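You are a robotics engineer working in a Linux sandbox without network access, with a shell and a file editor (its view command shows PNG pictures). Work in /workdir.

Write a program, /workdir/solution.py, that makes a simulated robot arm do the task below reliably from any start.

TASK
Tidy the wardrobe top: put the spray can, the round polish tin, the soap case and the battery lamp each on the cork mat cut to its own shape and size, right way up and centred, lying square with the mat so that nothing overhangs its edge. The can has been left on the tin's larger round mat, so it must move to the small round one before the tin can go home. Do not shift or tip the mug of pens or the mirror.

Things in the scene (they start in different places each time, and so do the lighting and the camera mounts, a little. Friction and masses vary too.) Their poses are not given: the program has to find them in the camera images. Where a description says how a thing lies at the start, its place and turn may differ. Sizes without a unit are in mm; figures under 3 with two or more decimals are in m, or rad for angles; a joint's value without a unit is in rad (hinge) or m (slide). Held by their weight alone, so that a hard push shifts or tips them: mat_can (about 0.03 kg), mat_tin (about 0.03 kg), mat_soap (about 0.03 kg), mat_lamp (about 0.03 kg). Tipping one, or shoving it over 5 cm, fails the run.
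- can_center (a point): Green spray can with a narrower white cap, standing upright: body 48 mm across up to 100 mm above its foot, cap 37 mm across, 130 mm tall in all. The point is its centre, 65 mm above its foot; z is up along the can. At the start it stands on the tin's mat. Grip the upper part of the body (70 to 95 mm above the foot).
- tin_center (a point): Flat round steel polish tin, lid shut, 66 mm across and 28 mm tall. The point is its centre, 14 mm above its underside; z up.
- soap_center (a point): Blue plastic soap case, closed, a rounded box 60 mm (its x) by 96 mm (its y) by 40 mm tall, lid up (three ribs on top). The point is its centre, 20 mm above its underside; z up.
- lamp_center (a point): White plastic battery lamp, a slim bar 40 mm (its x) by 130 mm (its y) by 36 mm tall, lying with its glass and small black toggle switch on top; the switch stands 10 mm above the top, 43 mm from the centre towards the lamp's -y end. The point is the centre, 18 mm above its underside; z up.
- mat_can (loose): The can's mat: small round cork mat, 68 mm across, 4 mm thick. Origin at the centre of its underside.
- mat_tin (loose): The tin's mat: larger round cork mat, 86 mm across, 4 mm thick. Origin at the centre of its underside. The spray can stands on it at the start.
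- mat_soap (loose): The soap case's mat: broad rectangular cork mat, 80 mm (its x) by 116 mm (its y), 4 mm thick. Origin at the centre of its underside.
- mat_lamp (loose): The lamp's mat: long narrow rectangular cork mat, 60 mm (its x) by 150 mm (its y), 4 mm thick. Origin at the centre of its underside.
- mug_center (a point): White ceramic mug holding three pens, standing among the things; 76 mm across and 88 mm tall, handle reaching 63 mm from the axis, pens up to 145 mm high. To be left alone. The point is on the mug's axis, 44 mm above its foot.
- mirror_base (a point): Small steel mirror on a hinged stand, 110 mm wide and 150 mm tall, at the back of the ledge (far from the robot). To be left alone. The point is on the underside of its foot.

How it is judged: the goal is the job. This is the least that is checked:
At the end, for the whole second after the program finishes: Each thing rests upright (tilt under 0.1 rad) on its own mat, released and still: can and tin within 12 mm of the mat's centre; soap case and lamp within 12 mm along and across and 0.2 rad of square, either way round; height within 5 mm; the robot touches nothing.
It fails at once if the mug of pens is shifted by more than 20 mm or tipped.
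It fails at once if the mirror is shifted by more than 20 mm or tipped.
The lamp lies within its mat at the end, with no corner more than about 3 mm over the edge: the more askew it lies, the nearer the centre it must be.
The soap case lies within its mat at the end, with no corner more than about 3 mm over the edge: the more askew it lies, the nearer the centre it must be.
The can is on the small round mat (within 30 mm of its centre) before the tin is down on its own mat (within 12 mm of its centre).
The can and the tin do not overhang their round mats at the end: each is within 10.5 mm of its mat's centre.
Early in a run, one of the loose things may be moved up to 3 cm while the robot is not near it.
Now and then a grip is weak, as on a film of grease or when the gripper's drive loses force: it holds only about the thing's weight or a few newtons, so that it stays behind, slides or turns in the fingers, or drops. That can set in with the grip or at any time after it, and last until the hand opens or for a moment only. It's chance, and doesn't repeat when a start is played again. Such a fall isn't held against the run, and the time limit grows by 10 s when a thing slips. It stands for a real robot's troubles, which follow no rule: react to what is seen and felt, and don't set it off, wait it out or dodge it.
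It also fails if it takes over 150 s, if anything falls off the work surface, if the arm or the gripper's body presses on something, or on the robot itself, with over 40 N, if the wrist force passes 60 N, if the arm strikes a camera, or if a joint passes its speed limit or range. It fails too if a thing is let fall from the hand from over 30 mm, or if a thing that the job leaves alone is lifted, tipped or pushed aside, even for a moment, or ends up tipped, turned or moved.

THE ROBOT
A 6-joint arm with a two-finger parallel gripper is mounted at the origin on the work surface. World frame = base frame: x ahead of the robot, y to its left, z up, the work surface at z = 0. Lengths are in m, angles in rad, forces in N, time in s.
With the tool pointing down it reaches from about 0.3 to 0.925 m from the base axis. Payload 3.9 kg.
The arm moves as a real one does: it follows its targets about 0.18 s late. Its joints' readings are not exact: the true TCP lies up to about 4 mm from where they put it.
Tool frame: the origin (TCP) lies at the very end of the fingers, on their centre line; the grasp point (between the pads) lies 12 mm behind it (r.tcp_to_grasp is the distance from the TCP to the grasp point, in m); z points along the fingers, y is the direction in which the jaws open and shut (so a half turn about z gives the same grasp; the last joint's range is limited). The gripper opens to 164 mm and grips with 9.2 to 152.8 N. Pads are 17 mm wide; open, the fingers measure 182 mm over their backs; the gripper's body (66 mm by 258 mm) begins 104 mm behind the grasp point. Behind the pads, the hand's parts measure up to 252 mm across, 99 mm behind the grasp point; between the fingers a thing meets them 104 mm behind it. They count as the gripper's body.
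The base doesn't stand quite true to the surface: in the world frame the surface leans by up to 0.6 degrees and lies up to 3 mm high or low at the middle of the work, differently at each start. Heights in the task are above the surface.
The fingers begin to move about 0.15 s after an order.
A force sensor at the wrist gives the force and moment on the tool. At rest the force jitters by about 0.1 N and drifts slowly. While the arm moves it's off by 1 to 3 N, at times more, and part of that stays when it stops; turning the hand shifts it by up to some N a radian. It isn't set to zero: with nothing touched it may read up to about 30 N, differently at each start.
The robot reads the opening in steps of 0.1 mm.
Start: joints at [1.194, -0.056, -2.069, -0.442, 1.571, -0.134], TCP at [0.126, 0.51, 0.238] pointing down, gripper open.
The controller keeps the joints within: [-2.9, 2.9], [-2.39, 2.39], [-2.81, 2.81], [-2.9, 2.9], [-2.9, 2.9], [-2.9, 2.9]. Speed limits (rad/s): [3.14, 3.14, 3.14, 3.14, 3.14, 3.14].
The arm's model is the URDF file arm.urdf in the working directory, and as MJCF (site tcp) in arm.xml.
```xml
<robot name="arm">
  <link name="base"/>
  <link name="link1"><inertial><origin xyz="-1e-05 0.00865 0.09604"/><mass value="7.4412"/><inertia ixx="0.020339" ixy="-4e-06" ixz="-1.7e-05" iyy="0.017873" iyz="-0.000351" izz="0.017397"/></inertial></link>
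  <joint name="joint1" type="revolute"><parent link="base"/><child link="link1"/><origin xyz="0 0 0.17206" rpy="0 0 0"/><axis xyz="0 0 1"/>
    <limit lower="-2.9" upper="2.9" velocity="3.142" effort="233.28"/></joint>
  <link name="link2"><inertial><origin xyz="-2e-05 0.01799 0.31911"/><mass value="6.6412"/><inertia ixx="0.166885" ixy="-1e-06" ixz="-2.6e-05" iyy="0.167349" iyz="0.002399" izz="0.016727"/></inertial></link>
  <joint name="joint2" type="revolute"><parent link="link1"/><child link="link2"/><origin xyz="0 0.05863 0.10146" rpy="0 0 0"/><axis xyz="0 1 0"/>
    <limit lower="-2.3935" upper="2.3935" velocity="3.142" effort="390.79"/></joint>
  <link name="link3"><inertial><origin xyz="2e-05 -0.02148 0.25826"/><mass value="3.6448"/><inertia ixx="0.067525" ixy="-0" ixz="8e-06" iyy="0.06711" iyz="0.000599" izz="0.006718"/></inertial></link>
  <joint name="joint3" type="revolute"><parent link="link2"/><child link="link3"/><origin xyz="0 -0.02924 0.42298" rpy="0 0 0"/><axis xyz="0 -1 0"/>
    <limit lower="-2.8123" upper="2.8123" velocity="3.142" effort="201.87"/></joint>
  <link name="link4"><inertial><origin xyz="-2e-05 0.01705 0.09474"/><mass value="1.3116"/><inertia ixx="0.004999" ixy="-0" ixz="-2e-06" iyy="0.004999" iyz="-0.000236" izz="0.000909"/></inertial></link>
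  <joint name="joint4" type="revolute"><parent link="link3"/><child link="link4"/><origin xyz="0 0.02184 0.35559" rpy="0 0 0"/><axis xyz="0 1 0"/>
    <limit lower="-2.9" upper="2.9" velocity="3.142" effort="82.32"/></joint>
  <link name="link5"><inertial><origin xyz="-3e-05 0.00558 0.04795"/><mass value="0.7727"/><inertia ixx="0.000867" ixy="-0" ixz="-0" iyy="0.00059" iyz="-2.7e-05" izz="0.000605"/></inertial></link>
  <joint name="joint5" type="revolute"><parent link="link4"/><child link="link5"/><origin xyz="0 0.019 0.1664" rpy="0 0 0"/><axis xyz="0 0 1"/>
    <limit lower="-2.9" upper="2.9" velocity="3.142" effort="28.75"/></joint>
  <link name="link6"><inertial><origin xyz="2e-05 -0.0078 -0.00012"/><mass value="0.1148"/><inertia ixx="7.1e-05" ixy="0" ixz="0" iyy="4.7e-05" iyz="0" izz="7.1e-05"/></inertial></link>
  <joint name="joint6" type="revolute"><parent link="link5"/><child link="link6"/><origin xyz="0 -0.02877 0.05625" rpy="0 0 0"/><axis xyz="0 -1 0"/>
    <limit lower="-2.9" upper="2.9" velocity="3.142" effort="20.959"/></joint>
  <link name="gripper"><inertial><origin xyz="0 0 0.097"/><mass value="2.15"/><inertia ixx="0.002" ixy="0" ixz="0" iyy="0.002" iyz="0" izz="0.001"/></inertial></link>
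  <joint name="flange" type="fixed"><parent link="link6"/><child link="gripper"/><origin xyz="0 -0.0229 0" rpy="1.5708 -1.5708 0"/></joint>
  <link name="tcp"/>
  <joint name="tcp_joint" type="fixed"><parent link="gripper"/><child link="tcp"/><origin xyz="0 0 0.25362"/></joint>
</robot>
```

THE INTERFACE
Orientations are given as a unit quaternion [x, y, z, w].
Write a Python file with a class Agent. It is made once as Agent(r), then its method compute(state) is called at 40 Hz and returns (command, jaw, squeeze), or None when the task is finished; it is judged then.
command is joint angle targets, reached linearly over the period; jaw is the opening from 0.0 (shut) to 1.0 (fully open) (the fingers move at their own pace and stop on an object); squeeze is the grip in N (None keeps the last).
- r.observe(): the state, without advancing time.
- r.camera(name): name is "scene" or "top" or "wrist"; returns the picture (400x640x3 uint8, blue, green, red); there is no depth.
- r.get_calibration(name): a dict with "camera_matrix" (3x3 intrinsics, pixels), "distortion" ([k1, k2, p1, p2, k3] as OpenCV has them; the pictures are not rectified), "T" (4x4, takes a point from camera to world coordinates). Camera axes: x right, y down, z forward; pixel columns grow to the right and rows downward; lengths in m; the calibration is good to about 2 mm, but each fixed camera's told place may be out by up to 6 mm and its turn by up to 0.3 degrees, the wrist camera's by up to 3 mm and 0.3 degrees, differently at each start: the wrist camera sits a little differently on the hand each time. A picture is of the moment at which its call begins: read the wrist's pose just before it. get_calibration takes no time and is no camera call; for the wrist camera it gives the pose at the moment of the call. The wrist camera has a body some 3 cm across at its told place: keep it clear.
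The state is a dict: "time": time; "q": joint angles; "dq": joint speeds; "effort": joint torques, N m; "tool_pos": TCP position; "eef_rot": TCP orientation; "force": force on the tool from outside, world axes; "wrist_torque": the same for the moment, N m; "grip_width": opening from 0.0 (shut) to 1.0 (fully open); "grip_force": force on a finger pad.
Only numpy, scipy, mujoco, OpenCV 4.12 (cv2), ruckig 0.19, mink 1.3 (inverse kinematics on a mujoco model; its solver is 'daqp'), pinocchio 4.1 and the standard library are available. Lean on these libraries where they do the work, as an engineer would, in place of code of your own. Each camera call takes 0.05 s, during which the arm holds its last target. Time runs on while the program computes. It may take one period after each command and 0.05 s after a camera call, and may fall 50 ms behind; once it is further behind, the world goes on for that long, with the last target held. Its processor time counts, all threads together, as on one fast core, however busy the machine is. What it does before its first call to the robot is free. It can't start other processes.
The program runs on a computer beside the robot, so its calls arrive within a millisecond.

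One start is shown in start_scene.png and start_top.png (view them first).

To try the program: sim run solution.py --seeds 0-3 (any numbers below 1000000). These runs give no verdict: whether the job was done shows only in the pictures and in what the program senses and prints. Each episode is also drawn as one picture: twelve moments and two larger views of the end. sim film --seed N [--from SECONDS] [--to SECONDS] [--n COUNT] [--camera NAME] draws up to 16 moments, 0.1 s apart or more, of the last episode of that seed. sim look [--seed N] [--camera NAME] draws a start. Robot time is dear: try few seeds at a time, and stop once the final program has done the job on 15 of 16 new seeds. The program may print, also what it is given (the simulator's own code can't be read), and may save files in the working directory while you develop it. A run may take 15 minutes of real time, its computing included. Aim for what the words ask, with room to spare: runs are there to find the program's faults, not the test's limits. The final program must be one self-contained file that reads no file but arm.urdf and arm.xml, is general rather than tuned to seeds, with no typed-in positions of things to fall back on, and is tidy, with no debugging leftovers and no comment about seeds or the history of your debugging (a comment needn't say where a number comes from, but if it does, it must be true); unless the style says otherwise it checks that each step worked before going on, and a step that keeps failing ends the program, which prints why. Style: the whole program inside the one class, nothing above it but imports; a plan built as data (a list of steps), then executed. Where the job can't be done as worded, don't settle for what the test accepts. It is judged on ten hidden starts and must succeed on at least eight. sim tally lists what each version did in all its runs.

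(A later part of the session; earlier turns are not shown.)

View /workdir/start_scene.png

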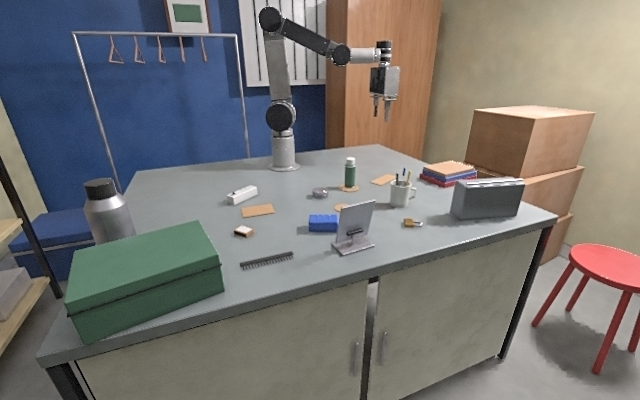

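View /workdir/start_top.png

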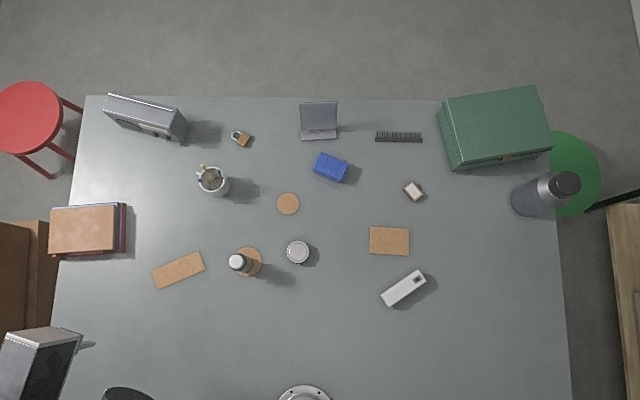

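```bash
cd /workdir; cat > solution.py <<'E'
import itertools

import cv2
import mink
import mujoco
import numpy as np
import ruckig
from scipy import ndimage
from scipy.interpolate import CubicSpline
from scipy.optimize import least_squares
from scipy.spatial.transform import Rotation


class Agent:
    """Puts the can, the tin, the soap case and the lamp each on its own cork mat.

    A thing's pose is (x, y, z, yaw) of the middle of its underside. The hand's pose is
    (x, y, z, yaw, tilt) of the TCP, the tilt being a lean about the line the jaws move along.
    Methods that move the robot are generators, which yield once per control period.
    """

    class StepFailed(Exception):
        """The check at the end of a step, or during it, did not pass."""

    # size: (diameter,) or (x, y). rim: height of the outline that is seen from above.
    # grip: height of the grasp point.
    SHAPES = {
        "mat_can": dict(size=(0.068,), height=0.004, rim=0.004, colour="cork"),
        "mat_tin": dict(size=(0.086,), height=0.004, rim=0.004, colour="cork"),
        "mat_soap": dict(size=(0.080, 0.116), height=0.004, rim=0.004, colour="cork"),
        "mat_lamp": dict(size=(0.060, 0.150), height=0.004, rim=0.004, colour="cork"),
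        "can": dict(size=(0.048,), height=0.130, rim=0.129, colour="green", grip=0.085),
        "soap": dict(size=(0.060, 0.096), height=0.042, rim=0.037, colour="blue", grip=0.024),
        "mug": dict(size=(0.076,), height=0.147, rim=0.088, colour="grey"),
        "mirror": dict(size=(0.066, 0.110), height=0.152, rim=0.148, colour="grey"),
        "lamp": dict(size=(0.040, 0.130), height=0.046, rim=0.035, colour="grey", grip=0.022),
        "tin": dict(size=(0.066,), height=0.028, rim=0.027, colour="grey", grip=0.020),
    }
    THINGS = ("can", "tin", "soap", "lamp")
    MUG_HANDLE = (0.063, 0.085)                     # reach from the axis, height
    AREA = np.array([[0.24, -0.60], [0.98, 0.60]])  # the part of the surface that is surveyed
    CELL = 0.0025                                   # grid of the outline search

    PERIOD = 0.025
    OPENING = 0.164
    SQUEEZE = 22.0
    JAW_GAP = 0.011        # between each open pad and the thing
    SURVEY_HEIGHT = 0.32
    TRAVEL_HEIGHT = 0.20
    CARRY_HEIGHT = 0.030
    TOLERANCE = 0.006      # largest error accepted at any corner or edge of a placed thing
    TRIES = 4

    def __init__(self, r):
        self.r = r
        model = mujoco.MjModel.from_xml_path("arm.xml")
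        self.arm = mink.Configuration(model)
        self.arm_limits = [mink.ConfigurationLimit(model, min_distance_from_limits=0.03)]
        self.tcp_task = mink.FrameTask("tcp", "site", position_cost=1.0, orientation_cost=0.5)

        self.state = r.observe()
        self.arm.update(np.array(self.state["q"]))
        ahead = Rotation.from_quat(self.state["eef_rot"]).apply([1, 0, 0])
        self.hand = np.r_[self.state["tool_pos"], np.arctan2(ahead[1], ahead[0]), 0.0]
        self.jaw = self.OPENING

        self.poses = {}
        self.surface = np.zeros(3)         # z = surface . (x, y, 1)
        self.clutter = np.zeros((0, 3))    # tops of things that have no model
        self.camera_shift = np.zeros(3)    # correction to the wrist camera's place, tool frame
        self.grip = None
        self.program = self.execute(self.build_plan())

    def compute(self, state):
        self.state = state
        try:
            next(self.program)
        except StopIteration:
            return None
        return self.solve_joints(), self.jaw / self.OPENING, self.SQUEEZE

    # ---------------------------------------------------------------- the plan

    def build_plan(self):
        plan = [("survey", "scene"), ("calibrate", "scene")]
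        for thing in self.THINGS:
            plan += self.steps_for(thing)
        return plan + [("verify", thing) for thing in self.THINGS[:-1]]

    @staticmethod
    def steps_for(thing):
        actions = ("locate_mat", "locate", "grasp", "carry", "set_down", "release", "verify")
        return [(action, thing) for action in actions]

    def execute(self, plan):
        """Runs the steps in turn. When one fails, its thing is let go and started afresh."""
        failures = dict.fromkeys((subject for _, subject in plan), 0)
        while plan:
            action, subject = plan[0]
            try:
                yield from getattr(self, action)(subject)
                plan = plan[1:]
            except self.StepFailed as why:
                failures[subject] += 1
                print(f"{self.state['time']:.1f} s: {action} ({subject}) failed: {why}")
                if failures[subject] == self.TRIES:
                    print(f"Stopping: {self.TRIES} failures with the {subject}, the last: {why}")
                    yield from self.release(subject)
                    return
                if subject in self.THINGS:
                    rest = list(itertools.dropwhile(lambda step: step[1] == subject, plan))
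                    plan = [("release", subject)] + self.steps_for(subject) + rest
                else:
                    plan = self.build_plan()
        print(f"{self.state['time']:.1f} s: all four things are on their mats")

    # ---------------------------------------------------------------- the steps

    def survey(self, _):
        """Sweeps the wrist camera across the surface and finds everything on it."""
        views = []
        for y in np.linspace(0.48, -0.48, 7) * np.copysign(1, self.hand[1]):
            yield from self.travel(self.viewpoint((0.6, y), np.pi / 2, self.SURVEY_HEIGHT))
            views.append(self.take_view())
        self.map_scene(views)

    def calibrate(self, _):
        """Seen with the hand turned half round, a mat moves by twice the camera's error."""
        seen = []
        bearing = self.bearing(self.poses["mat_can"])
        for yaw in (bearing + np.pi / 2, bearing - np.pi / 2):
            yield from self.travel(self.viewpoint(self.poses["mat_can"], yaw, self.TRAVEL_HEIGHT))
            if not self.track("mat_can", self.take_view(), 0.05):
                raise self.StepFailed("the small round mat is not where the survey put it")
            seen.append(self.poses["mat_can"][:2].copy())
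        error = np.r_[(seen[0] - seen[1]) / 2, 0]
        if np.linalg.norm(error) > 0.008:
            raise self.StepFailed("the two views of the small round mat disagree")
        self.camera_shift += self.tool_rotation(self.hand[3], 0).T @ error
        for pose in self.poses.values():
            pose[:3] -= error
        self.clutter -= error
        self.poses["mat_can"][:2] = np.mean(seen, axis=0)

    def locate_mat(self, thing):
        yield from self.look_at("mat_" + thing, self.hand[3])

    def locate(self, thing):
        view = yield from self.look_at(thing, self.choose_grip(thing)["pick"][3])
        for other in self.THINGS:
            if other != thing and self.in_view(other, view):
                self.track(other, view, 0.04)
        self.grip = self.choose_grip(thing)
        if self.grip["clearance"] < 0.002:
            raise self.StepFailed("no grip keeps the hand clear of the other things")

    def grasp(self, thing):
        pick, width = self.grip["pick"], self.grip["width"]
        self.jaw = width + 2 * self.JAW_GAP
        yield from self.travel(np.r_[pick[:2], self.TRAVEL_HEIGHT, pick[3:]])
        above = pick.copy()
        above[2] = self.poses[thing][2] + self.SHAPES[thing]["height"] + 0.01
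        touched = self.touch_sensor(8.0)
        if (yield from self.move(above, 0.3, touched)) or (yield from self.move(pick, 0.07, touched)):
            raise self.StepFailed("the hand met something on the way down")
        yield from self.settle()
        yield from self.set_jaw(0.0)
        if not self.holding():
            raise self.StepFailed(f"the jaws shut to {self.jaw_width() * 1000:.0f} mm, "
                                  f"not {width * 1000:.0f} mm")

    def carry(self, thing):
        """Lifts the thing and takes it to above its mat, as low as the things on the way allow."""
        route = self.plan_route(thing)

        def slipped():
            if self.holding():
                self.poses[thing][:2] = self.state["tool_pos"][:2]
            return not self.holding()

        if not (yield from self.move(route[0], 0.15, slipped)):
            yield from self.settle()
            yield from self.follow(route, 0.25, slipped)
        yield from self.settle()
        if slipped():
            raise self.StepFailed("it slipped out of the fingers")

    def set_down(self, thing):
        """Lowers the thing until the wrist feels the mat take its weight."""
        place = self.grip["place"]
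        up = np.array([0, 0, 1, 0, 0])
        if self.hand[2] > place[2] + 0.04:
            yield from self.move(place + 0.03 * up, 0.12, self.touch_sensor(8.0))
            yield from self.settle()
        landed = yield from self.move(place - 0.008 * up, 0.014, self.touch_sensor(3.5))
        if not landed and self.holding():
            print(f"{self.state['time']:.1f} s: felt no landing of the {thing}")

    def release(self, _):
        if self.jaw == 0:
            yield from self.set_jaw(self.grip["width"] + 2 * self.JAW_GAP)
        yield from self.move(np.r_[self.hand[:2], self.TRAVEL_HEIGHT, self.hand[3:]], 0.35)

    def verify(self, thing):
        mat = "mat_" + thing
        view = yield from self.look_at(thing, self.hand[3])
        self.track(mat, view, 0.04)
        error = self.placing_error(thing)
        if error > self.TOLERANCE:
            raise self.StepFailed(f"it lies {error * 1000:.1f} mm out of place")
        print(f"{self.state['time']:.1f} s: the {thing} is on its mat to {error * 1000:.1f} mm")

    def placing_error(self, thing):
        """How far the thing's worst edge or corner lies beyond where it belongs."""
        pose, mat = self.poses[thing], self.poses["mat_" + thing]
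        size = np.array(self.SHAPES[thing]["size"])
        if len(size) == 1:
            return np.linalg.norm(pose[:2] - mat[:2])
        offset = (pose[:3] - mat[:3]) @ self.turn(mat[3])
        return np.max(np.abs(offset[:2]) + abs(np.sin(pose[3] - mat[3])) * size[::-1] / 2)

    # ---------------------------------------------------------------- motion

    @staticmethod
    def turn(yaw):
        return Rotation.from_rotvec([0, 0, yaw]).as_matrix()

    @staticmethod
    def tool_rotation(yaw, tilt):
        return Rotation.from_euler("ZYX", [yaw, tilt, np.pi]).as_matrix()

    @staticmethod
    def bearing(point):
        return np.arctan2(point[1], point[0])

    def within_wrist_range(self, hand):
        return abs(hand[3] - self.bearing(hand)) < 2.5

    def solve_joints(self):
        rotation = mink.SO3.from_matrix(self.tool_rotation(*self.hand[3:]))
        self.tcp_task.set_target(mink.SE3.from_rotation_and_translation(rotation, self.hand[:3]))
        for _ in range(3):
            velocity = mink.solve_ik(self.arm, [self.tcp_task], self.PERIOD, "daqp",
                                     damping=1e-5, limits=self.arm_limits)
            self.arm.integrate_inplace(velocity, self.PERIOD)
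        return self.arm.q

    def follow(self, poses, speed, stop=lambda: False):
        """Moves smoothly through hand poses. Brakes, and returns True, if stop() comes true."""
        metres_per_unit = np.array([1, 1, 1, speed / 1.7, speed / 0.9])
        strides = np.linalg.norm(np.diff(poses, axis=0) * metres_per_unit, axis=1)
        along = np.r_[0, np.cumsum(strides + 1e-6)]
        path = CubicSpline(along, poses)
        timer, now, then = ruckig.Ruckig(1, self.PERIOD), ruckig.InputParameter(1), ruckig.OutputParameter(1)
        now.target_position, now.max_velocity = [along[-1]], [speed]
        now.max_acceleration, now.max_jerk = [0.3 + 2 * speed], [10.0]
        stopped, result = False, ruckig.Result.Working
        while result == ruckig.Result.Working:
            if not stopped and stop():
                stopped = True
                now.control_interface = ruckig.ControlInterface.Velocity
                now.max_acceleration, now.max_jerk = [3.0], [60.0]
            result = timer.update(now, then)
            then.pass_to_input(now)
            self.hand = path(then.new_position[0])
            yield
        return stopped

    def move(self, goal, speed, stop=lambda: False):
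        return (yield from self.follow(np.array([self.hand, goal]), speed, stop))

    def travel(self, goal):
        """Swings the empty hand round the base to a pose above everything."""
        poses = np.linspace(self.hand, goal, 12)
        radius = np.linspace(np.hypot(*self.hand[:2]), np.hypot(*goal[:2]), 12)
        bearing = np.linspace(self.bearing(self.hand), self.bearing(goal), 12)
        poses[:, 0], poses[:, 1] = radius * np.cos(bearing), radius * np.sin(bearing)
        yield from self.follow(poses, 0.55)
        yield from self.settle()

    def settle(self):
        for tick in range(40):
            yield
            if tick >= 6 and np.abs(self.state["dq"]).max() < 0.01:
                return

    def set_jaw(self, width):
        """Orders an opening and waits until the fingers have come to rest."""
        self.jaw = width
        widths = []
        while len(widths) < 14 or (np.ptp(widths[-5:]) > 0.0003 and len(widths) < 100):
            yield
            widths.append(self.jaw_width())

    def jaw_width(self):
        return self.state["grip_width"] * self.OPENING

    def holding(self):
        return abs(self.jaw_width() - self.grip["width"]) < 0.005

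    def touch_sensor(self, newtons):
        """A test for an upward push on the hand, beyond what the wrist reads now."""
        rest = self.state["force"][2]
        return lambda: self.state["force"][2] - rest > newtons

    # ---------------------------------------------------------------- grips and routes

    def obstacles(self, thing):
        """Points along the upper edges of the solids other than the thing: those that are
        known, and those that may be there (the mug's handle, clutter, unsurveyed ground)."""
        known = [self.posed(self.outline(shape["size"], shape["height"])[0], self.poses[name])
                 for name, shape in self.SHAPES.items() if name != thing and shape["colour"] != "cork"]
        reach, height = self.MUG_HANDLE
        handle = self.posed(self.outline((2 * reach,), height)[0], self.poses["mug"])
        sides = [(x, y, 0.25) for x in np.arange(*self.AREA[:, 0], 0.02) for y in self.AREA[:, 1]]
        return np.vstack(known), np.vstack([handle, self.clutter, sides])

    def hand_boxes(self, opening):
        """Centres and half sizes, in the tool frame, of boxes round the body and the fingers."""
        boxes = [((0, 0, -0.181), (0.033, 0.129, 0.070))]
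        for side in (-1, 1):
            boxes += [((0, side * (opening / 2 + 0.006), -0.020), (0.011, 0.006, 0.020)),
                      ((0, side * (opening / 2 + 0.010), -0.076), (0.016, 0.010, 0.036))]
        return np.array(boxes)

    @staticmethod
    def walls(tops, near):
        """Fills in the columns below the obstacle tops that are within the hand's reach."""
        tops = tops[np.linalg.norm(tops[:, :2] - near[:2], axis=1) < 0.19]
        points = np.vstack([tops - (0, 0, drop) for drop in np.arange(0, 0.25, 0.015)])
        return points[points[:, 2] > 0]

    def clearance(self, hand, opening, points):
        local = (points - hand[:3]) @ self.tool_rotation(*hand[3:])
        least = 0.1
        for centre, half in self.hand_boxes(opening):
            out = np.abs(local - centre) - half
            distance = np.linalg.norm(np.maximum(out, 0), axis=1) + np.minimum(out.max(axis=1), 0)
            least = distance.min(initial=least)
        return least

    def stances(self, thing, pose, axis, tilt, known, possible):
        """The hand poses that hold the thing at a pose, each with its cost and clearance."""
        shape = self.SHAPES[thing]
        opening = shape["size"][axis] + 2 * self.JAW_GAP
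        round_thing = len(shape["size"]) == 1
        yaws = np.arange(0, np.pi, np.pi / 12) if round_thing else [pose[3] + (1 - axis) * np.pi / 2]
        stances = []
        for yaw in yaws:
            for yaw in yaw % np.pi + np.pi * np.arange(-2, 2):
                fingers = self.tool_rotation(yaw, tilt)[:, 2]
                hand = np.r_[pose[:3] + (0, 0, shape["grip"]) + fingers * self.r.tcp_to_grasp, yaw, tilt]
                if self.within_wrist_range(hand):
                    sure, unsure = (self.clearance(hand, opening, points) for points in (known, possible))
                    cost = (max(0.024 - sure, 0) / 0.006) ** 2 + min(max(0.012 - unsure, 0) / 0.003, 8)
                    stances.append((hand, cost, sure))
        return stances

    def choose_grip(self, thing):
        """The grip with most room for the hand at both ends of the move, plain grips first."""
        mat = "mat_" + thing
        ends = self.poses[thing], self.poses[mat] + (0, 0, self.SHAPES[mat]["height"], 0)
        walls = [[self.walls(tops, end) for tops in self.obstacles(thing)] for end in ends]
        best = dict(cost=np.inf)
        for tilt in (0, 0.2, -0.2, 0.4, -0.4):
            for axis, width in enumerate(self.SHAPES[thing]["size"]):
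                awkwardness = 1.5 * axis + 8 * abs(tilt)
                if awkwardness >= best["cost"]:
                    continue
                options = [self.stances(thing, end, axis, tilt, *wall) for end, wall in zip(ends, walls)]
                for (pick, pick_cost, pick_room), (place, place_cost, place_room) in itertools.product(*options):
                    turning = 0.1 * abs(pick[3] - self.hand[3]) + 0.3 * abs(place[3] - pick[3])
                    cost = awkwardness + pick_cost + place_cost + turning
                    if cost < best["cost"]:
                        best = dict(cost=cost, pick=pick, place=place, width=width, axis=axis,
                                    clearance=min(pick_room, place_room))
        return best

    def plan_route(self, thing):
        """Hand poses from above the pick to above the place: the lowest of a fan of curves,
        each raised wherever the hand or its load would come near something."""
        shape, pick, place = self.SHAPES[thing], self.grip["pick"], self.grip["place"]
        lean = self.tool_rotation(0, pick[4])
        boxes = [(lean @ centre, np.abs(lean) @ half) for centre, half in self.hand_boxes(self.grip["width"])]
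        middle = lean[:, 2] * -self.r.tcp_to_grasp + (0, 0, shape["height"] / 2 - shape["grip"])
        length = shape["size"][self.grip["axis"] - 1]
        boxes.append((middle, np.array([length, self.grip["width"], shape["height"]]) / 2))
        tops = np.vstack(self.obstacles(thing))
        share = np.linspace(0, 1, 50)
        sideways = np.array([pick[1] - place[1], place[0] - pick[0]])
        sideways /= max(np.linalg.norm(sideways), 0.25)
        routes = []
        for first, second in itertools.product(np.linspace(-0.8, 0.8, 5), repeat=2):
            route = np.linspace(pick, place, len(share))
            route[:, :2] += np.outer(share * (1 - share) * (first + (second - first) * share), sideways)
            radius = np.hypot(route[:, 0], route[:, 1])
            if radius.min() < min(0.35, *radius[[0, -1]]) or radius.max() > max(0.8, *radius[[0, -1]]):
                continue
            spots = route[:, 0] + 1j * route[:, 1]
            offsets = tops[:, 0] + 1j * tops[:, 1] - spots[:, None]
            at, which = np.nonzero(np.abs(offsets) < 0.2)
            local = offsets[at, which] * np.exp(-1j * route[:, 3])[at]
            lift = np.full(len(share), self.CARRY_HEIGHT)
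            for centre, half in boxes:
                under = ((np.abs(local.real - centre[0]) < half[0] + 0.016)
                         & (np.abs(local.imag - centre[1]) < half[1] + 0.016))
                underside = route[at[under], 2] + centre[2] - half[2]
                np.maximum.at(lift, at[under], tops[which[under], 2] + 0.02 - underside)
            along = np.r_[0, np.cumsum(np.abs(np.diff(spots)))]
            apart = np.abs(along - along[:, None])
            ramped = (lift - 0.8 * np.maximum(apart - 0.04, 0)).max(axis=1)
            blend = np.maximum(0.04 - apart, 0)
            lift = blend @ ramped / blend.sum(axis=1)
            route[:, 2] += lift
            routes.append((along[-1] + 15 * lift.mean() + 3 * lift.max(), route))
        return min(routes, key=lambda entry: entry[0])[1]

    # ---------------------------------------------------------------- shapes

    @staticmethod
    def outline(size, z, spacing=0.006):
        """Points round a level circle or rectangle, and their outward normals."""
        if len(size) == 1:
            angles = np.linspace(0, 2 * np.pi, 4 * round(size[0] / spacing), endpoint=False)
            normals = np.c_[np.cos(angles), np.sin(angles), 0 * angles]
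            return normals * size[0] / 2 + (0, 0, z), normals
        points, normals = [], []
        for axis, sign in itertools.product((0, 1), (-1, 1)):
            end = size[1 - axis] / 2 - 0.004
            for step in np.linspace(-end, end, round(size[1 - axis] / spacing)):
                normals.append(sign * np.eye(3)[axis])
                points.append(normals[-1] * size[axis] / 2 + step * np.eye(3)[1 - axis] + (0, 0, z))
        return np.array(points), np.array(normals)

    def edges(self, name):
        """The edges by which a thing is known from above: points and normals in its own frame."""
        shape = self.SHAPES[name]
        points, normals = self.outline(shape["size"], shape["rim"])
        if name == "can":
            return self.outline((0.037,), shape["rim"], 0.004)
        if name == "tin":
            lid, lid_normals = self.outline((0.050,), shape["height"], 0.01)
            return np.vstack([points, lid]), np.vstack([normals, lid_normals])
        if name == "mirror":
            front, foot = normals[:, 0] < 0, points[:, 0] < -0.008
            points = np.vstack([points[front] + (0.056, 0, 0), points[foot] * (1, 1, 0) + (0, 0, 0.006)])
            return points, np.vstack([normals[front], normals[foot]])
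        return points, normals

    def posed(self, points, pose):
        return points @ self.turn(pose[3]).T + pose[:3]

    def resting_height(self, name, spot):
        """Height of a thing's underside at a spot: the surface, or a mat that lies there."""
        z = self.surface @ (*spot[:2], 1)
        if name in self.THINGS:
            for mat in ("mat_" + thing for thing in self.THINGS):
                if np.linalg.norm(self.poses[mat][:2] - spot[:2]) < 0.035:
                    return z + self.SHAPES[mat]["height"]
        return z

    # ---------------------------------------------------------------- seeing

    def camera_pose(self):
        """The wrist camera's calibration, with its corrected pose and its place on the tool."""
        state, calibration = self.r.observe(), self.r.get_calibration("wrist")
        tool = Rotation.from_quat(state["eef_rot"]).as_matrix()
        pose = np.array(calibration["T"])
        pose[:3, 3] += tool @ self.camera_shift
        return calibration, pose, tool.T @ (pose[:3, 3] - state["tool_pos"])

    def viewpoint(self, spot, yaw, height):
        """The hand pose that puts the wrist camera straight above a spot."""
        offset = self.tool_rotation(yaw, 0) @ self.camera_pose()[2]
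        return np.r_[np.subtract(spot[:2], offset[:2]), height, yaw, 0]

    def take_view(self):
        """A rectified wrist picture, with a fourth channel that is 0 where the hand hides the scene."""
        calibration, pose, _ = self.camera_pose()
        matrix = np.array(calibration["camera_matrix"])
        picture = cv2.undistort(self.r.camera("wrist"), matrix, np.array(calibration["distortion"]))
        view = dict(projection=matrix @ np.linalg.inv(pose)[:3], eye=pose[:3, 3])
        clear = np.zeros(picture.shape[:2], np.float32)
        clear[4:243, 6:-6] = 1
        signs = np.array(list(itertools.product((-1, 1), repeat=3)))
        for centre, half in self.hand_boxes(self.jaw_width())[1:]:
            corners = (centre + signs * (half + 0.004)) @ self.tool_rotation(*self.hand[3:]).T + self.hand[:3]
            cv2.fillConvexPoly(clear, cv2.convexHull(self.project(view, corners).astype(np.int32)), 0)
        return dict(view, picture=np.dstack([cv2.GaussianBlur(picture.astype(np.float32), (0, 0), 0.7), clear]))

    @staticmethod
    def project(view, points):
        image = points @ view["projection"][:, :3].T + view["projection"][:, 3]
        return (image[..., :2] / image[..., 2:]).astype(np.float32)

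    def sample(self, view, points):
        """Colours at a two-dimensional array of world points, and whether each is in sight."""
        values = cv2.remap(view["picture"], self.project(view, points), None, cv2.INTER_LINEAR)
        return values[..., :3], values[..., 3] > 0.99

    def plan_view(self, view, corner, cells, z):
        """The picture laid onto a grid (rows along y) z above the surface, and what is in sight."""
        grid = np.array([[self.CELL, 0, corner[0]], [0, self.CELL, corner[1]], [0, 0, 1]])
        plane = np.array([(1, 0, 0), (0, 1, 0), self.surface + (0, 0, z), (0, 0, 1)])
        values = cv2.warpPerspective(view["picture"], view["projection"] @ plane @ grid, cells,
                                     flags=cv2.INTER_LINEAR | cv2.WARP_INVERSE_MAP)
        clear = cv2.erode((values[..., 3] > 0.99).astype(np.float32), np.ones((3, 3)))
        return cv2.cvtColor(values, cv2.COLOR_BGRA2BGR), clear

    @staticmethod
    def tint(colours, colour):
        """How strongly pixels have a colour, whatever their brightness; over 1 means clearly."""
        blue, green, red = np.moveaxis(colours, -1, 0)
        brightest = np.maximum(np.maximum(blue, green), red)
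        if colour == "cork":
            return (red - blue) / (brightest + 10) / 0.2
        if colour == "blue":
            return (blue - red) / (brightest + 10) / 0.3
        if colour == "green":
            return (green - np.maximum(red, blue)) / (brightest + 10) / 0.08
        return 2 - (brightest - np.minimum(np.minimum(blue, green), red)) / (brightest + 10) / 0.16

    def evidence(self, views, corner, cells, z, colour):
        """Maps, averaged over the views, of edge direction (as a doubled angle) and of a colour."""
        maps, count = np.zeros((3, *cells[::-1]), np.float32), np.zeros(cells[::-1], np.float32)
        for view in views:
            picture, clear = self.plan_view(view, corner, cells, z)
            x, y, w, h = cv2.boundingRect(clear.astype(np.uint8))
            if w == 0:
                continue
            part = np.s_[y:y + h, x:x + w]
            picture, clear = picture[part], clear[part]
            light = np.log(picture + 20)
            dx, dy = cv2.Sobel(light, -1, 1, 0), cv2.Sobel(light, -1, 0, 1)
            xx, yy, xy = (cv2.transform(p, np.ones((1, 3)) / 3) for p in (dx * dx, dy * dy, dx * dy))
            weight = clear / (xx + yy + 0.3 ** 2)
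            maps[0][part] += (xx - yy) * weight
            maps[1][part] += 2 * xy * weight
            maps[2][part] += (self.tint(picture, colour) > 1) * clear
            count[part] += clear
        return maps / np.maximum(count, 1)

    def search(self, name, views, low, high, taken=()):
        """The pose between two corners at which edges and colour fit best, and its score (0 to 1)."""
        shape = self.SHAPES[name]
        points, normals = self.edges(name)
        probes = self.outline(np.subtract(shape["size"], 0.007), shape["rim"], 0.012)[0]
        pad = int(np.linalg.norm(shape["size"]) / 2 / self.CELL) + 3
        columns, rows = np.ceil((high - low) / self.CELL).astype(int)
        cells = (int(columns) + 2 * pad, int(rows) + 2 * pad)
        maps = {z: self.evidence(views, low - pad * self.CELL, cells, z, shape["colour"])
                for z in set(points[:, 2])}

        def under(point):
            x, y = np.round(point[:2] / self.CELL).astype(int) + pad
            return maps[min(maps, key=lambda z: abs(z - point[2]))][:, y:y + rows, x:x + columns]

        free = np.ones((rows, columns), np.float32)
        for spot in taken:
            centre = np.round((spot[:2] - low) / self.CELL).astype(int).tolist()
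            cv2.circle(free, centre, round(0.04 / self.CELL), 0, -1)
        yaws = [0.0] if len(shape["size"]) == 1 else np.radians(np.arange(-90, 90, 4))
        best = (-1, None)
        for yaw in yaws:
            turn = self.turn(yaw)
            total = np.zeros((rows, columns), np.float32)
            for point, (nx, ny, _) in zip(points @ turn.T, (normals @ turn.T).tolist()):
                cosine, sine, _ = under(point)
                total += cv2.addWeighted(cosine, nx * nx - ny * ny, sine, 2 * nx * ny, 0)
            coloured = sum(under(probe)[2] for probe in probes @ turn.T) / len(probes)
            enough = 0.4 if name == "can" else 0.8
            score = total / len(points) * np.minimum(coloured / enough, 1) * free
            _, top, _, cell = cv2.minMaxLoc(score)
            if top > best[0]:
                spot = low + np.array(cell) * self.CELL
                best = (top, np.r_[spot, self.resting_height(name, spot), yaw])
        return best[1], best[0]

    def refine(self, name, views, pose, free_height=False):
        """Fits a thing's edges to those in the pictures, to a fraction of a pixel."""
        colour = self.SHAPES[name]["colour"]
        local, local_normals = self.edges(name)
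        steps = np.arange(-0.006, 0.0061, 0.00025)
        restraint = np.diag([0.01, 0.01, 0.05 if free_height else 1000, 0.001])
        for window in (0.004, 0.003, 0.002):
            points, normals = self.posed(local, pose), local_normals @ self.turn(pose[3]).T
            rows, gaps = [restraint], [np.zeros(4)]
            for view in views:
                colours, clear = self.sample(view, points[:, None] + normals[:, None] * steps[:, None])
                if colour in ("cork", "blue"):
                    warmth = colours[..., 2] - colours[..., 0]
                    profile = warmth if colour == "cork" else -warmth
                    edge = -ndimage.gaussian_filter1d(profile, 2.5, order=1, mode="nearest")
                else:
                    edge = np.abs(ndimage.gaussian_filter1d(colours.mean(axis=2), 2.5, order=1, mode="nearest"))
                peaks = edge * (edge == ndimage.maximum_filter1d(edge, 5)) * np.exp(-0.5 * (steps / window) ** 2)
                found = clear.all(axis=1) & (peaks.max(axis=1) > 0.4)
                sight = points - view["eye"]
                parallax = -(normals * sight).sum(axis=1) / sight[:, 2]
                lever = np.cross(points - pose[:3], normals)[:, 2]
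                rows.append(np.c_[normals[:, :2], parallax, lever][found])
                gaps.append(steps[peaks.argmax(axis=1)][found])
            rows, gaps = np.vstack(rows), np.concatenate(gaps) * 1000
            fit = least_squares(lambda x: rows @ x - gaps, np.zeros(4), lambda x: rows.copy(),
                                loss="soft_l1", f_scale=0.4, x_scale="jac")
            pose = pose + fit.x / 1000
        return pose

    def map_scene(self, views):
        """Finds the mats, from their heights the surface, and then everything that stands on it."""
        solids, levels = [], []
        for name, shape in self.SHAPES.items():
            is_mat = shape["colour"] == "cork"
            pose, score = self.search(name, views, *self.AREA, taken=solids)
            if score < 0.25:
                raise self.StepFailed(f"the {name} cannot be found, or is not the right way up")
            self.poses[name] = self.refine(name, views, pose, free_height=is_mat)
            if is_mat:
                levels.append(self.poses[name][:3].copy())
                self.fit_surface(np.array(levels))
            else:
                solids.append(pose)
        self.clutter = self.find_clutter(views)

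    def fit_surface(self, points):
        """A plane through the points, held towards level in any direction they do not span."""
        rows = np.vstack([np.c_[points[:, :2], np.ones(len(points))], 0.15 * np.eye(2, 3)])
        self.surface = np.linalg.lstsq(rows, np.r_[points[:, 2], 0, 0], rcond=None)[0]

    def find_clutter(self, views):
        """Outlines of the coloured or sharp-edged patches that are none of the known things.
        Small ones are taken to be low and large ones tall."""
        cells = tuple(np.ceil((self.AREA[1] - self.AREA[0]) / self.CELL).astype(int).tolist())
        votes, count = 0, 0
        for view in views:
            picture, clear = self.plan_view(view, self.AREA[0], cells, 0.01)
            contrast = cv2.morphologyEx(np.log(picture.mean(axis=2) + 20), cv2.MORPH_GRADIENT, np.ones((3, 3)))
            marked = ndimage.binary_closing((self.tint(picture, "grey") < 0.8) | (contrast > 0.4), iterations=2)
            votes, count = votes + ndimage.binary_fill_holes(marked) * clear, count + clear
        mask = (votes > 0.7 * count).astype(np.uint8)
        for name, shape in self.SHAPES.items():
            border = self.posed(self.outline(np.add(shape["size"], 0.024), 0)[0], self.poses[name])
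            border = np.round((border[:, :2] - self.AREA[0]) / self.CELL).astype(np.int32)
            cv2.fillConvexPoly(mask, cv2.convexHull(border), 0)
        tops = [np.zeros((0, 3))]
        for contour in cv2.findContours(mask, cv2.RETR_EXTERNAL, cv2.CHAIN_APPROX_NONE)[0]:
            area = cv2.contourArea(contour) * self.CELL ** 2
            if area > 0.0003:
                spots = contour[::3, 0] * self.CELL + self.AREA[0]
                height = 0.12 if area > 0.006 else 0.02
                tops.append(np.c_[spots, spots @ self.surface[:2] + self.surface[2] + height])
        return np.vstack(tops)

    def in_view(self, name, view):
        return self.sample(view, self.posed(self.edges(name)[0], self.poses[name])[None])[1].mean() > 0.7

    def track(self, name, view, reach):
        """Updates a thing's pose if it is seen within reach of where it last was."""
        spot = self.poses[name][:2]
        taken = [pose for other, pose in self.poses.items()
                 if name in self.THINGS and other != name and self.SHAPES[other]["colour"] != "cork"]
        pose, score = self.search(name, [view], spot - reach, spot + reach, taken)
        if score < 0.4:
            return False
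        self.poses[name] = self.refine(name, [view], pose)
        return True

    def look_at(self, name, yaw):
        """Measures a thing from straight above, with the hand as near a given yaw as it can be."""
        self.jaw = self.OPENING
        for _ in range(3):
            spot = self.poses[name][:2].copy()
            hands = [self.viewpoint(spot, yaw + change, self.TRAVEL_HEIGHT)
                     for change in sorted(np.linspace(-3, 3, 21), key=abs)]
            hands = [hand for hand in hands if self.within_wrist_range(hand)
                     and 0.35 < np.hypot(*hand[:2]) < 0.86 and abs(hand[1]) < self.AREA[1, 1] - 0.11]
            if not hands:
                raise self.StepFailed(f"the {name} is out of reach")
            yield from self.travel(hands[0])
            view = self.take_view()
            if not self.track(name, view, 0.13):
                yield from self.survey(name)
            elif np.linalg.norm(self.poses[name][:2] - spot) < 0.015:
                return view
        raise self.StepFailed(f"the {name} cannot be made out from close by")
E
cat > dev/off.py <<'E'
import sys,time,pickle,numpy as np,cv2
sys.path.insert(0,'.')
from solution import Agent
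from scipy.spatial.transform import Rotation
np.set_printoptions(precision=4,suppress=True,linewidth=160); cv2.setNumThreads(1)
class R:
    tcp_to_grasp=.012
    def observe(s): return s.c[1]
    def get_calibration(s,n): return s.c[2]
    def camera(s,n): return s.c[3]
def view(a,rec):
    a.r.c=rec; a.state=rec[1]; x=Rotation.from_quat(rec[1]['eef_rot']).apply([1,0,0]); a.hand=np.r_[rec[1]['tool_pos'],np.arctan2(x[1],x[0]),0]; return a.take_view()
def load(f):
    recs=[x for x in pickle.load(open(f,'rb')) if x[0]=='wrist']; r=R(); r.c=recs[0]; a=Agent(r); return a,[view(a,x) for x in recs]
def mosaic(a,V):
    cells=(296,480); S=0;N=0
    for v in V:
        p,c=a.plan_view(v,a.AREA[0],cells,.004); S=S+p*c[...,None]; N=N+c[...,None]
    im=cv2.resize((S/np.maximum(N,1)).astype(np.uint8),None,fx=2,fy=2)
    def dots(P,c):
        for p in P: cv2.circle(im,tuple(np.round((p[:2]-a.AREA[0])/a.CELL*2+.5).astype(int).tolist()),1,c,-1)
    for n,s in a.SHAPES.items():
        if n in a.poses: dots(a.posed(a.outline(s['size'],0)[0],a.poses[n]),(0,255,0))
    dots(a.clutter[a.clutter[:,2]<.06],(0,255,255)); dots(a.clutter[a.clutter[:,2]>.06],(0,0,255))
    return im,dots
if __name__=='__main__':
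  I=[]
  for s in range(10):
    a,V=load(f'data/sweep{s}.pkl'); t=time.process_time(); a.map_scene(V); print('seed',s,'cpu',round(time.process_time()-t,2),a.surface,'res',np.array([a.poses[m][2]-a.resting_height(m,a.poses[m]) for m in list(a.SHAPES)[:4]])*1000)
    o='';sol=[]
    for n in a.poses:
        o+=' %s %.2f/%.2f'%(n,a.search(n,V,*a.AREA,taken=sol)[1],a.search(n,V,*a.AREA,taken=sol+[a.poses[n]])[1])
        if not n.startswith('mat'): sol.append(a.poses[n])
    print(o); im,dots=mosaic(a,V)
    pickle.dump((a.poses,a.clutter),open(f'data/map{s}.pkl','wb'))
    for n in a.THINGS:
        t=time.process_time(); g=a.grip=a.choose_grip(n); t1=time.process_time(); rt=a.plan_route(n); dots(rt,(255,0,255))
        print('  ',n,a.poses[n],'axis',g['axis'],'tilt',g['pick'][4],'clr %.3f cost %.1f lift %.3f cpu %.2f %.2f'%(g['clearance'],g['cost'],rt[:,2].max()-g['pick'][2],t1-t,time.process_time()-t1))
        a.poses[n]=a.poses['mat_'+n]+(0,0,.004,0)
    I.append(cv2.resize(im.transpose(1,0,2)[::-1,::-1],None,fx=.68,fy=.68,interpolation=cv2.INTER_AREA))
  I+=[I[0]*0]*2
  cv2.imwrite('m1.png',np.vstack([np.hstack(I[i:i+3]) for i in range(0,12,3)]))
E
OMP_NUM_THREADS=1 OPENBLAS_NUM_THREADS=1 python3 dev/off.py
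```

View /workdir/m1.png

```text
seed 0 cpu 1.52 [-0.0082  0.007   0.0041] res [-0.8509  0.4429 -0.648   1.056 ]
 mat_can 0.66/0.32 mat_tin 0.40/0.29 mat_soap 0.57/0.35 mat_lamp 0.64/0.43 can 0.43/0.19 soap 0.69/0.34 mug 0.65/0.45 mirror 0.62/0.61 lamp 0.86/0.72 tin 0.73/0.49
   can [ 0.5338 -0.2591  0.0019 -0.    ] axis 0 tilt 0.0 clr 0.065 cost 0.0 lift 0.037 cpu 0.03 0.02
   tin [ 0.386  -0.2848 -0.0011 -0.    ] axis 0 tilt 0.0 clr 0.057 cost 0.0 lift 0.033 cpu 0.02 0.01
   soap [0.4662 0.1873 0.0016 0.3411] axis 0 tilt 0.0 clr 0.031 cost 0.3 lift 0.033 cpu 0.01 0.01
   lamp [ 0.4448 -0.1281 -0.0004  0.7042] axis 0 tilt 0.0 clr 0.026 cost 0.9 lift 0.039 cpu 0.00 0.01
seed 1 cpu 1.47 [-0.0055  0.0016  0.    ] res [ 0.6269 -0.0244 -0.007  -0.5956]
 mat_can 0.63/0.34 mat_tin 0.44/0.34 mat_soap 0.79/0.33 mat_lamp 0.78/0.39 can 0.46/0.20 soap 0.69/0.15 mug 0.74/0.40 mirror 0.87/0.57 lamp 0.89/0.46 tin 0.82/0.33
   can [ 0.4531 -0.2816  0.0011  0.    ] axis 0 tilt 0.0 clr 0.080 cost 0.0 lift 0.032 cpu 0.01 0.01
   tin [ 0.4672  0.2798 -0.0021 -0.    ] axis 0 tilt 0.0 clr 0.023 cost 0.0 lift 0.047 cpu 0.02 0.01
   soap [ 0.5841 -0.3864 -0.0038  0.17  ] axis 0 tilt 0.0 clr 0.064 cost 0.1 lift 0.035 cpu 0.00 0.01
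   lamp [ 0.7114 -0.0376 -0.0039 -0.359 ] axis 1 tilt -0.4 clr 0.008 cost 16.6 lift 0.106 cpu 0.02 0.01
seed 2 cpu 1.54 [-0.0015  0.0079 -0.005 ] res [-0.0613 -0.3535  0.3875  0.0273]
 mat_can 0.68/0.35 mat_tin 0.53/0.30 mat_soap 0.63/0.38 mat_lamp 0.70/0.44 can 0.45/0.20 soap 0.72/0.31 mug 0.60/0.34 mirror 0.73/0.68 lamp 0.88/0.65 tin 0.62/0.49
   can [ 0.6317 -0.1638 -0.0032 -0.    ] axis 0 tilt 0.0 clr 0.052 cost 0.0 lift 0.032 cpu 0.02 0.02
   tin [ 0.7069  0.0895 -0.0054 -0.    ] axis 0 tilt 0.0 clr 0.035 cost 0.0 lift 0.062 cpu 0.02 0.01
   soap [ 0.649  -0.0139 -0.0061  0.1134] axis 1 tilt 0.0 clr 0.017 cost 3.3 lift 0.046 cpu 0.01 0.01
   lamp [ 0.5406 -0.2841 -0.0081 -0.1646] axis 0 tilt 0.0 clr 0.074 cost 0.1 lift 0.071 cpu 0.00 0.01
seed 3 cpu 1.64 [ 0.0008  0.0048 -0.0067] res [-0.2056  0.119   0.7228 -0.6362]
 mat_can 0.62/0.35 mat_tin 0.46/0.31 mat_soap 0.62/0.31 mat_lamp 0.64/0.39 can 0.72/0.22 soap 0.69/0.20 mug 0.63/0.37 mirror 0.70/0.64 lamp 0.88/0.63 tin 0.70/0.45
   can [ 0.5628 -0.3461 -0.0039 -0.    ] axis 0 tilt 0.0 clr 0.065 cost 0.0 lift 0.031 cpu 0.02 0.02
   tin [ 0.5916 -0.1192 -0.0068  0.    ] axis 0 tilt 0.0 clr 0.034 cost 0.0 lift 0.105 cpu 0.03 0.02
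   soap [ 0.4309 -0.2173 -0.0074 -0.1849] axis 0 tilt 0.0 clr 0.042 cost 0.1 lift 0.045 cpu 0.00 0.01
   lamp [ 0.5383  0.3164 -0.0048  0.4996] axis 0 tilt 0.0 clr 0.019 cost 0.7 lift 0.032 cpu 0.00 0.01
seed 4 cpu 1.75 [-0.0105  0.001   0.0021] res [-0.496  -0.6954  0.1031  1.0883]
 mat_can 0.61/0.34 mat_tin 0.33/0.32 mat_soap 0.55/0.30 mat_lamp 0.64/0.36 can 0.54/0.20 soap 0.63/0.15 mug 0.64/0.38 mirror 0.72/0.68 lamp 0.86/0.62 tin 0.69/0.37
   can [ 0.5383  0.4496  0.0009 -0.    ] axis 0 tilt 0.0 clr 0.098 cost 0.0 lift 0.030 cpu 0.02 0.01
   tin [ 0.639   0.1348 -0.0045  0.    ] axis 0 tilt 0.0 clr 0.085 cost 0.0 lift 0.035 cpu 0.02 0.01
   soap [ 0.385  -0.2562 -0.0022 -0.6557] axis 0 tilt 0.0 clr 0.023 cost 0.3 lift 0.032 cpu 0.00 0.01
   lamp [ 0.4368 -0.3865 -0.0029  0.6567] axis 0 tilt 0.0 clr 0.042 cost 0.5 lift 0.037 cpu 0.00 0.01
seed 5 cpu 1.59 [-0.0006  0.008  -0.0058] res [-0.6431  0.1744  0.0432  0.4255]
 mat_can 0.86/0.36 mat_tin 0.46/0.34 mat_soap 0.78/0.38 mat_lamp 0.80/0.43 can 0.45/0.22 soap 0.69/0.27 mug 0.63/0.37 mirror 0.78/0.69 lamp 0.78/0.55 tin 0.67/0.40
   can [ 0.4316  0.2767  0.0002 -0.    ] axis 0 tilt 0.0 clr 0.100 cost 0.0 lift 0.030 cpu 0.01 0.01
   tin [ 0.615   0.1558 -0.0049  0.    ] axis 0 tilt 0.0 clr 0.099 cost 0.0 lift 0.035 cpu 0.01 0.01
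   soap [ 0.5441 -0.2975 -0.0085 -0.559 ] axis 1 tilt 0.0 clr 0.034 cost 1.8 lift 0.105 cpu 0.01 0.01
   lamp [ 0.3651 -0.2988 -0.0084  0.5997] axis 0 tilt 0.0 clr 0.035 cost 0.3 lift 0.057 cpu 0.00 0.01
seed 6 cpu 1.33 [-0.0064  0.005   0.0042] res [-0.7002  0.3405  0.6668 -0.307 ]
 mat_can 0.34/0.33 mat_tin 0.41/0.30 mat_soap 0.58/0.38 mat_lamp 0.58/0.40 can 0.48/0.18 soap 0.68/0.17 mug 0.56/0.38 mirror 0.80/0.67 lamp 0.90/0.51 tin 0.75/0.45
   can [ 0.6062 -0.2237  0.0033  0.    ] axis 0 tilt 0.0 clr 0.060 cost 0.0 lift 0.031 cpu 0.02 0.02
   tin [ 0.5525 -0.0748  0.0003  0.    ] axis 0 tilt 0.0 clr 0.026 cost 0.0 lift 0.033 cpu 0.02 0.01
   soap [ 0.473  -0.5074 -0.0013 -0.0386] axis 0 tilt 0.0 clr 0.049 cost 0.1 lift 0.171 cpu 0.00 0.01
   lamp [ 0.4677 -0.1989  0.0003  0.3742] axis 0 tilt 0.4 clr 0.018 cost 4.4 lift 0.154 cpu 0.01 0.01
seed 7 cpu 1.71 [ 0.007   0.0127 -0.0069] res [-0.3999  1.263  -0.4243 -0.4389]
 mat_can 0.65/0.31 mat_tin 0.43/0.32 mat_soap 0.64/0.34 mat_lamp 0.60/0.38 can 0.55/0.22 soap 0.70/0.19 mug 0.63/0.35 mirror 0.74/0.66 lamp 0.83/0.66 tin 0.74/0.46
   can [0.6594 0.2143 0.0044 0.    ] axis 0 tilt 0.0 clr 0.046 cost 0.0 lift 0.030 cpu 0.02 0.02
   tin [ 0.6634 -0.1826 -0.0046  0.    ] axis 0 tilt 0.0 clr 0.028 cost 0.1 lift 0.108 cpu 0.02 0.02
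   soap [ 0.5418 -0.1933 -0.0056 -0.3738] axis 0 tilt 0.0 clr 0.036 cost 0.1 lift 0.171 cpu 0.00 0.01
   lamp [ 0.4732 -0.4619 -0.0095  0.5744] axis 0 tilt 0.0 clr 0.100 cost 0.4 lift 0.036 cpu 0.00 0.01
seed 8 cpu 1.64 [-0.0016 -0.0004 -0.0035] res [ 0.0056  0.1499 -0.198   0.0425]
 mat_can 0.80/0.35 mat_tin 0.47/0.34 mat_soap 0.83/0.36 mat_lamp 0.74/0.37 can 0.52/0.20 soap 0.69/0.21 mug 0.62/0.41 mirror 0.80/0.71 lamp 0.92/0.67 tin 0.80/0.49
   can [ 0.4852 -0.1635 -0.0002  0.    ] axis 0 tilt 0.0 clr 0.088 cost 0.0 lift 0.030 cpu 0.01 0.01
   tin [ 0.5594  0.0567 -0.0044 -0.    ] axis 0 tilt 0.0 clr 0.066 cost 0.1 lift 0.034 cpu 0.02 0.01
   soap [ 0.5664 -0.3041 -0.0043 -0.0495] axis 0 tilt 0.0 clr 0.069 cost 0.1 lift 0.034 cpu 0.00 0.01
   lamp [ 0.5571  0.22   -0.0045 -0.1639] axis 0 tilt -0.2 clr 0.022 cost 3.2 lift 0.105 cpu 0.01 0.01
seed 9 cpu 1.78 [-0.0076 -0.0025  0.    ] res [-0.6482 -0.7215  2.0212 -0.6516]
 mat_can 0.79/0.32 mat_tin 0.46/0.33 mat_soap 0.74/0.30 mat_lamp 0.71/0.32 can 0.42/0.21 soap 0.63/0.13 mug 0.59/0.44 mirror 0.71/0.69 lamp 0.90/0.59 tin 0.64/0.39
   can [ 0.4859 -0.3382  0.0012 -0.    ] axis 0 tilt 0.0 clr 0.089 cost 0.0 lift 0.030 cpu 0.02 0.01
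   tin [ 0.395   0.2746 -0.0037  0.    ] axis 0 tilt 0.0 clr 0.044 cost 0.0 lift 0.034 cpu 0.01 0.01
   soap [ 0.4183  0.3842 -0.0041  0.5103] axis 0 tilt 0.0 clr 0.041 cost 0.3 lift 0.036 cpu 0.00 0.01
   lamp [ 0.6511 -0.1904 -0.0044  0.2283] axis 0 tilt 0.0 clr 0.052 cost 0.0 lift 0.105 cpu 0.00 0.01
```

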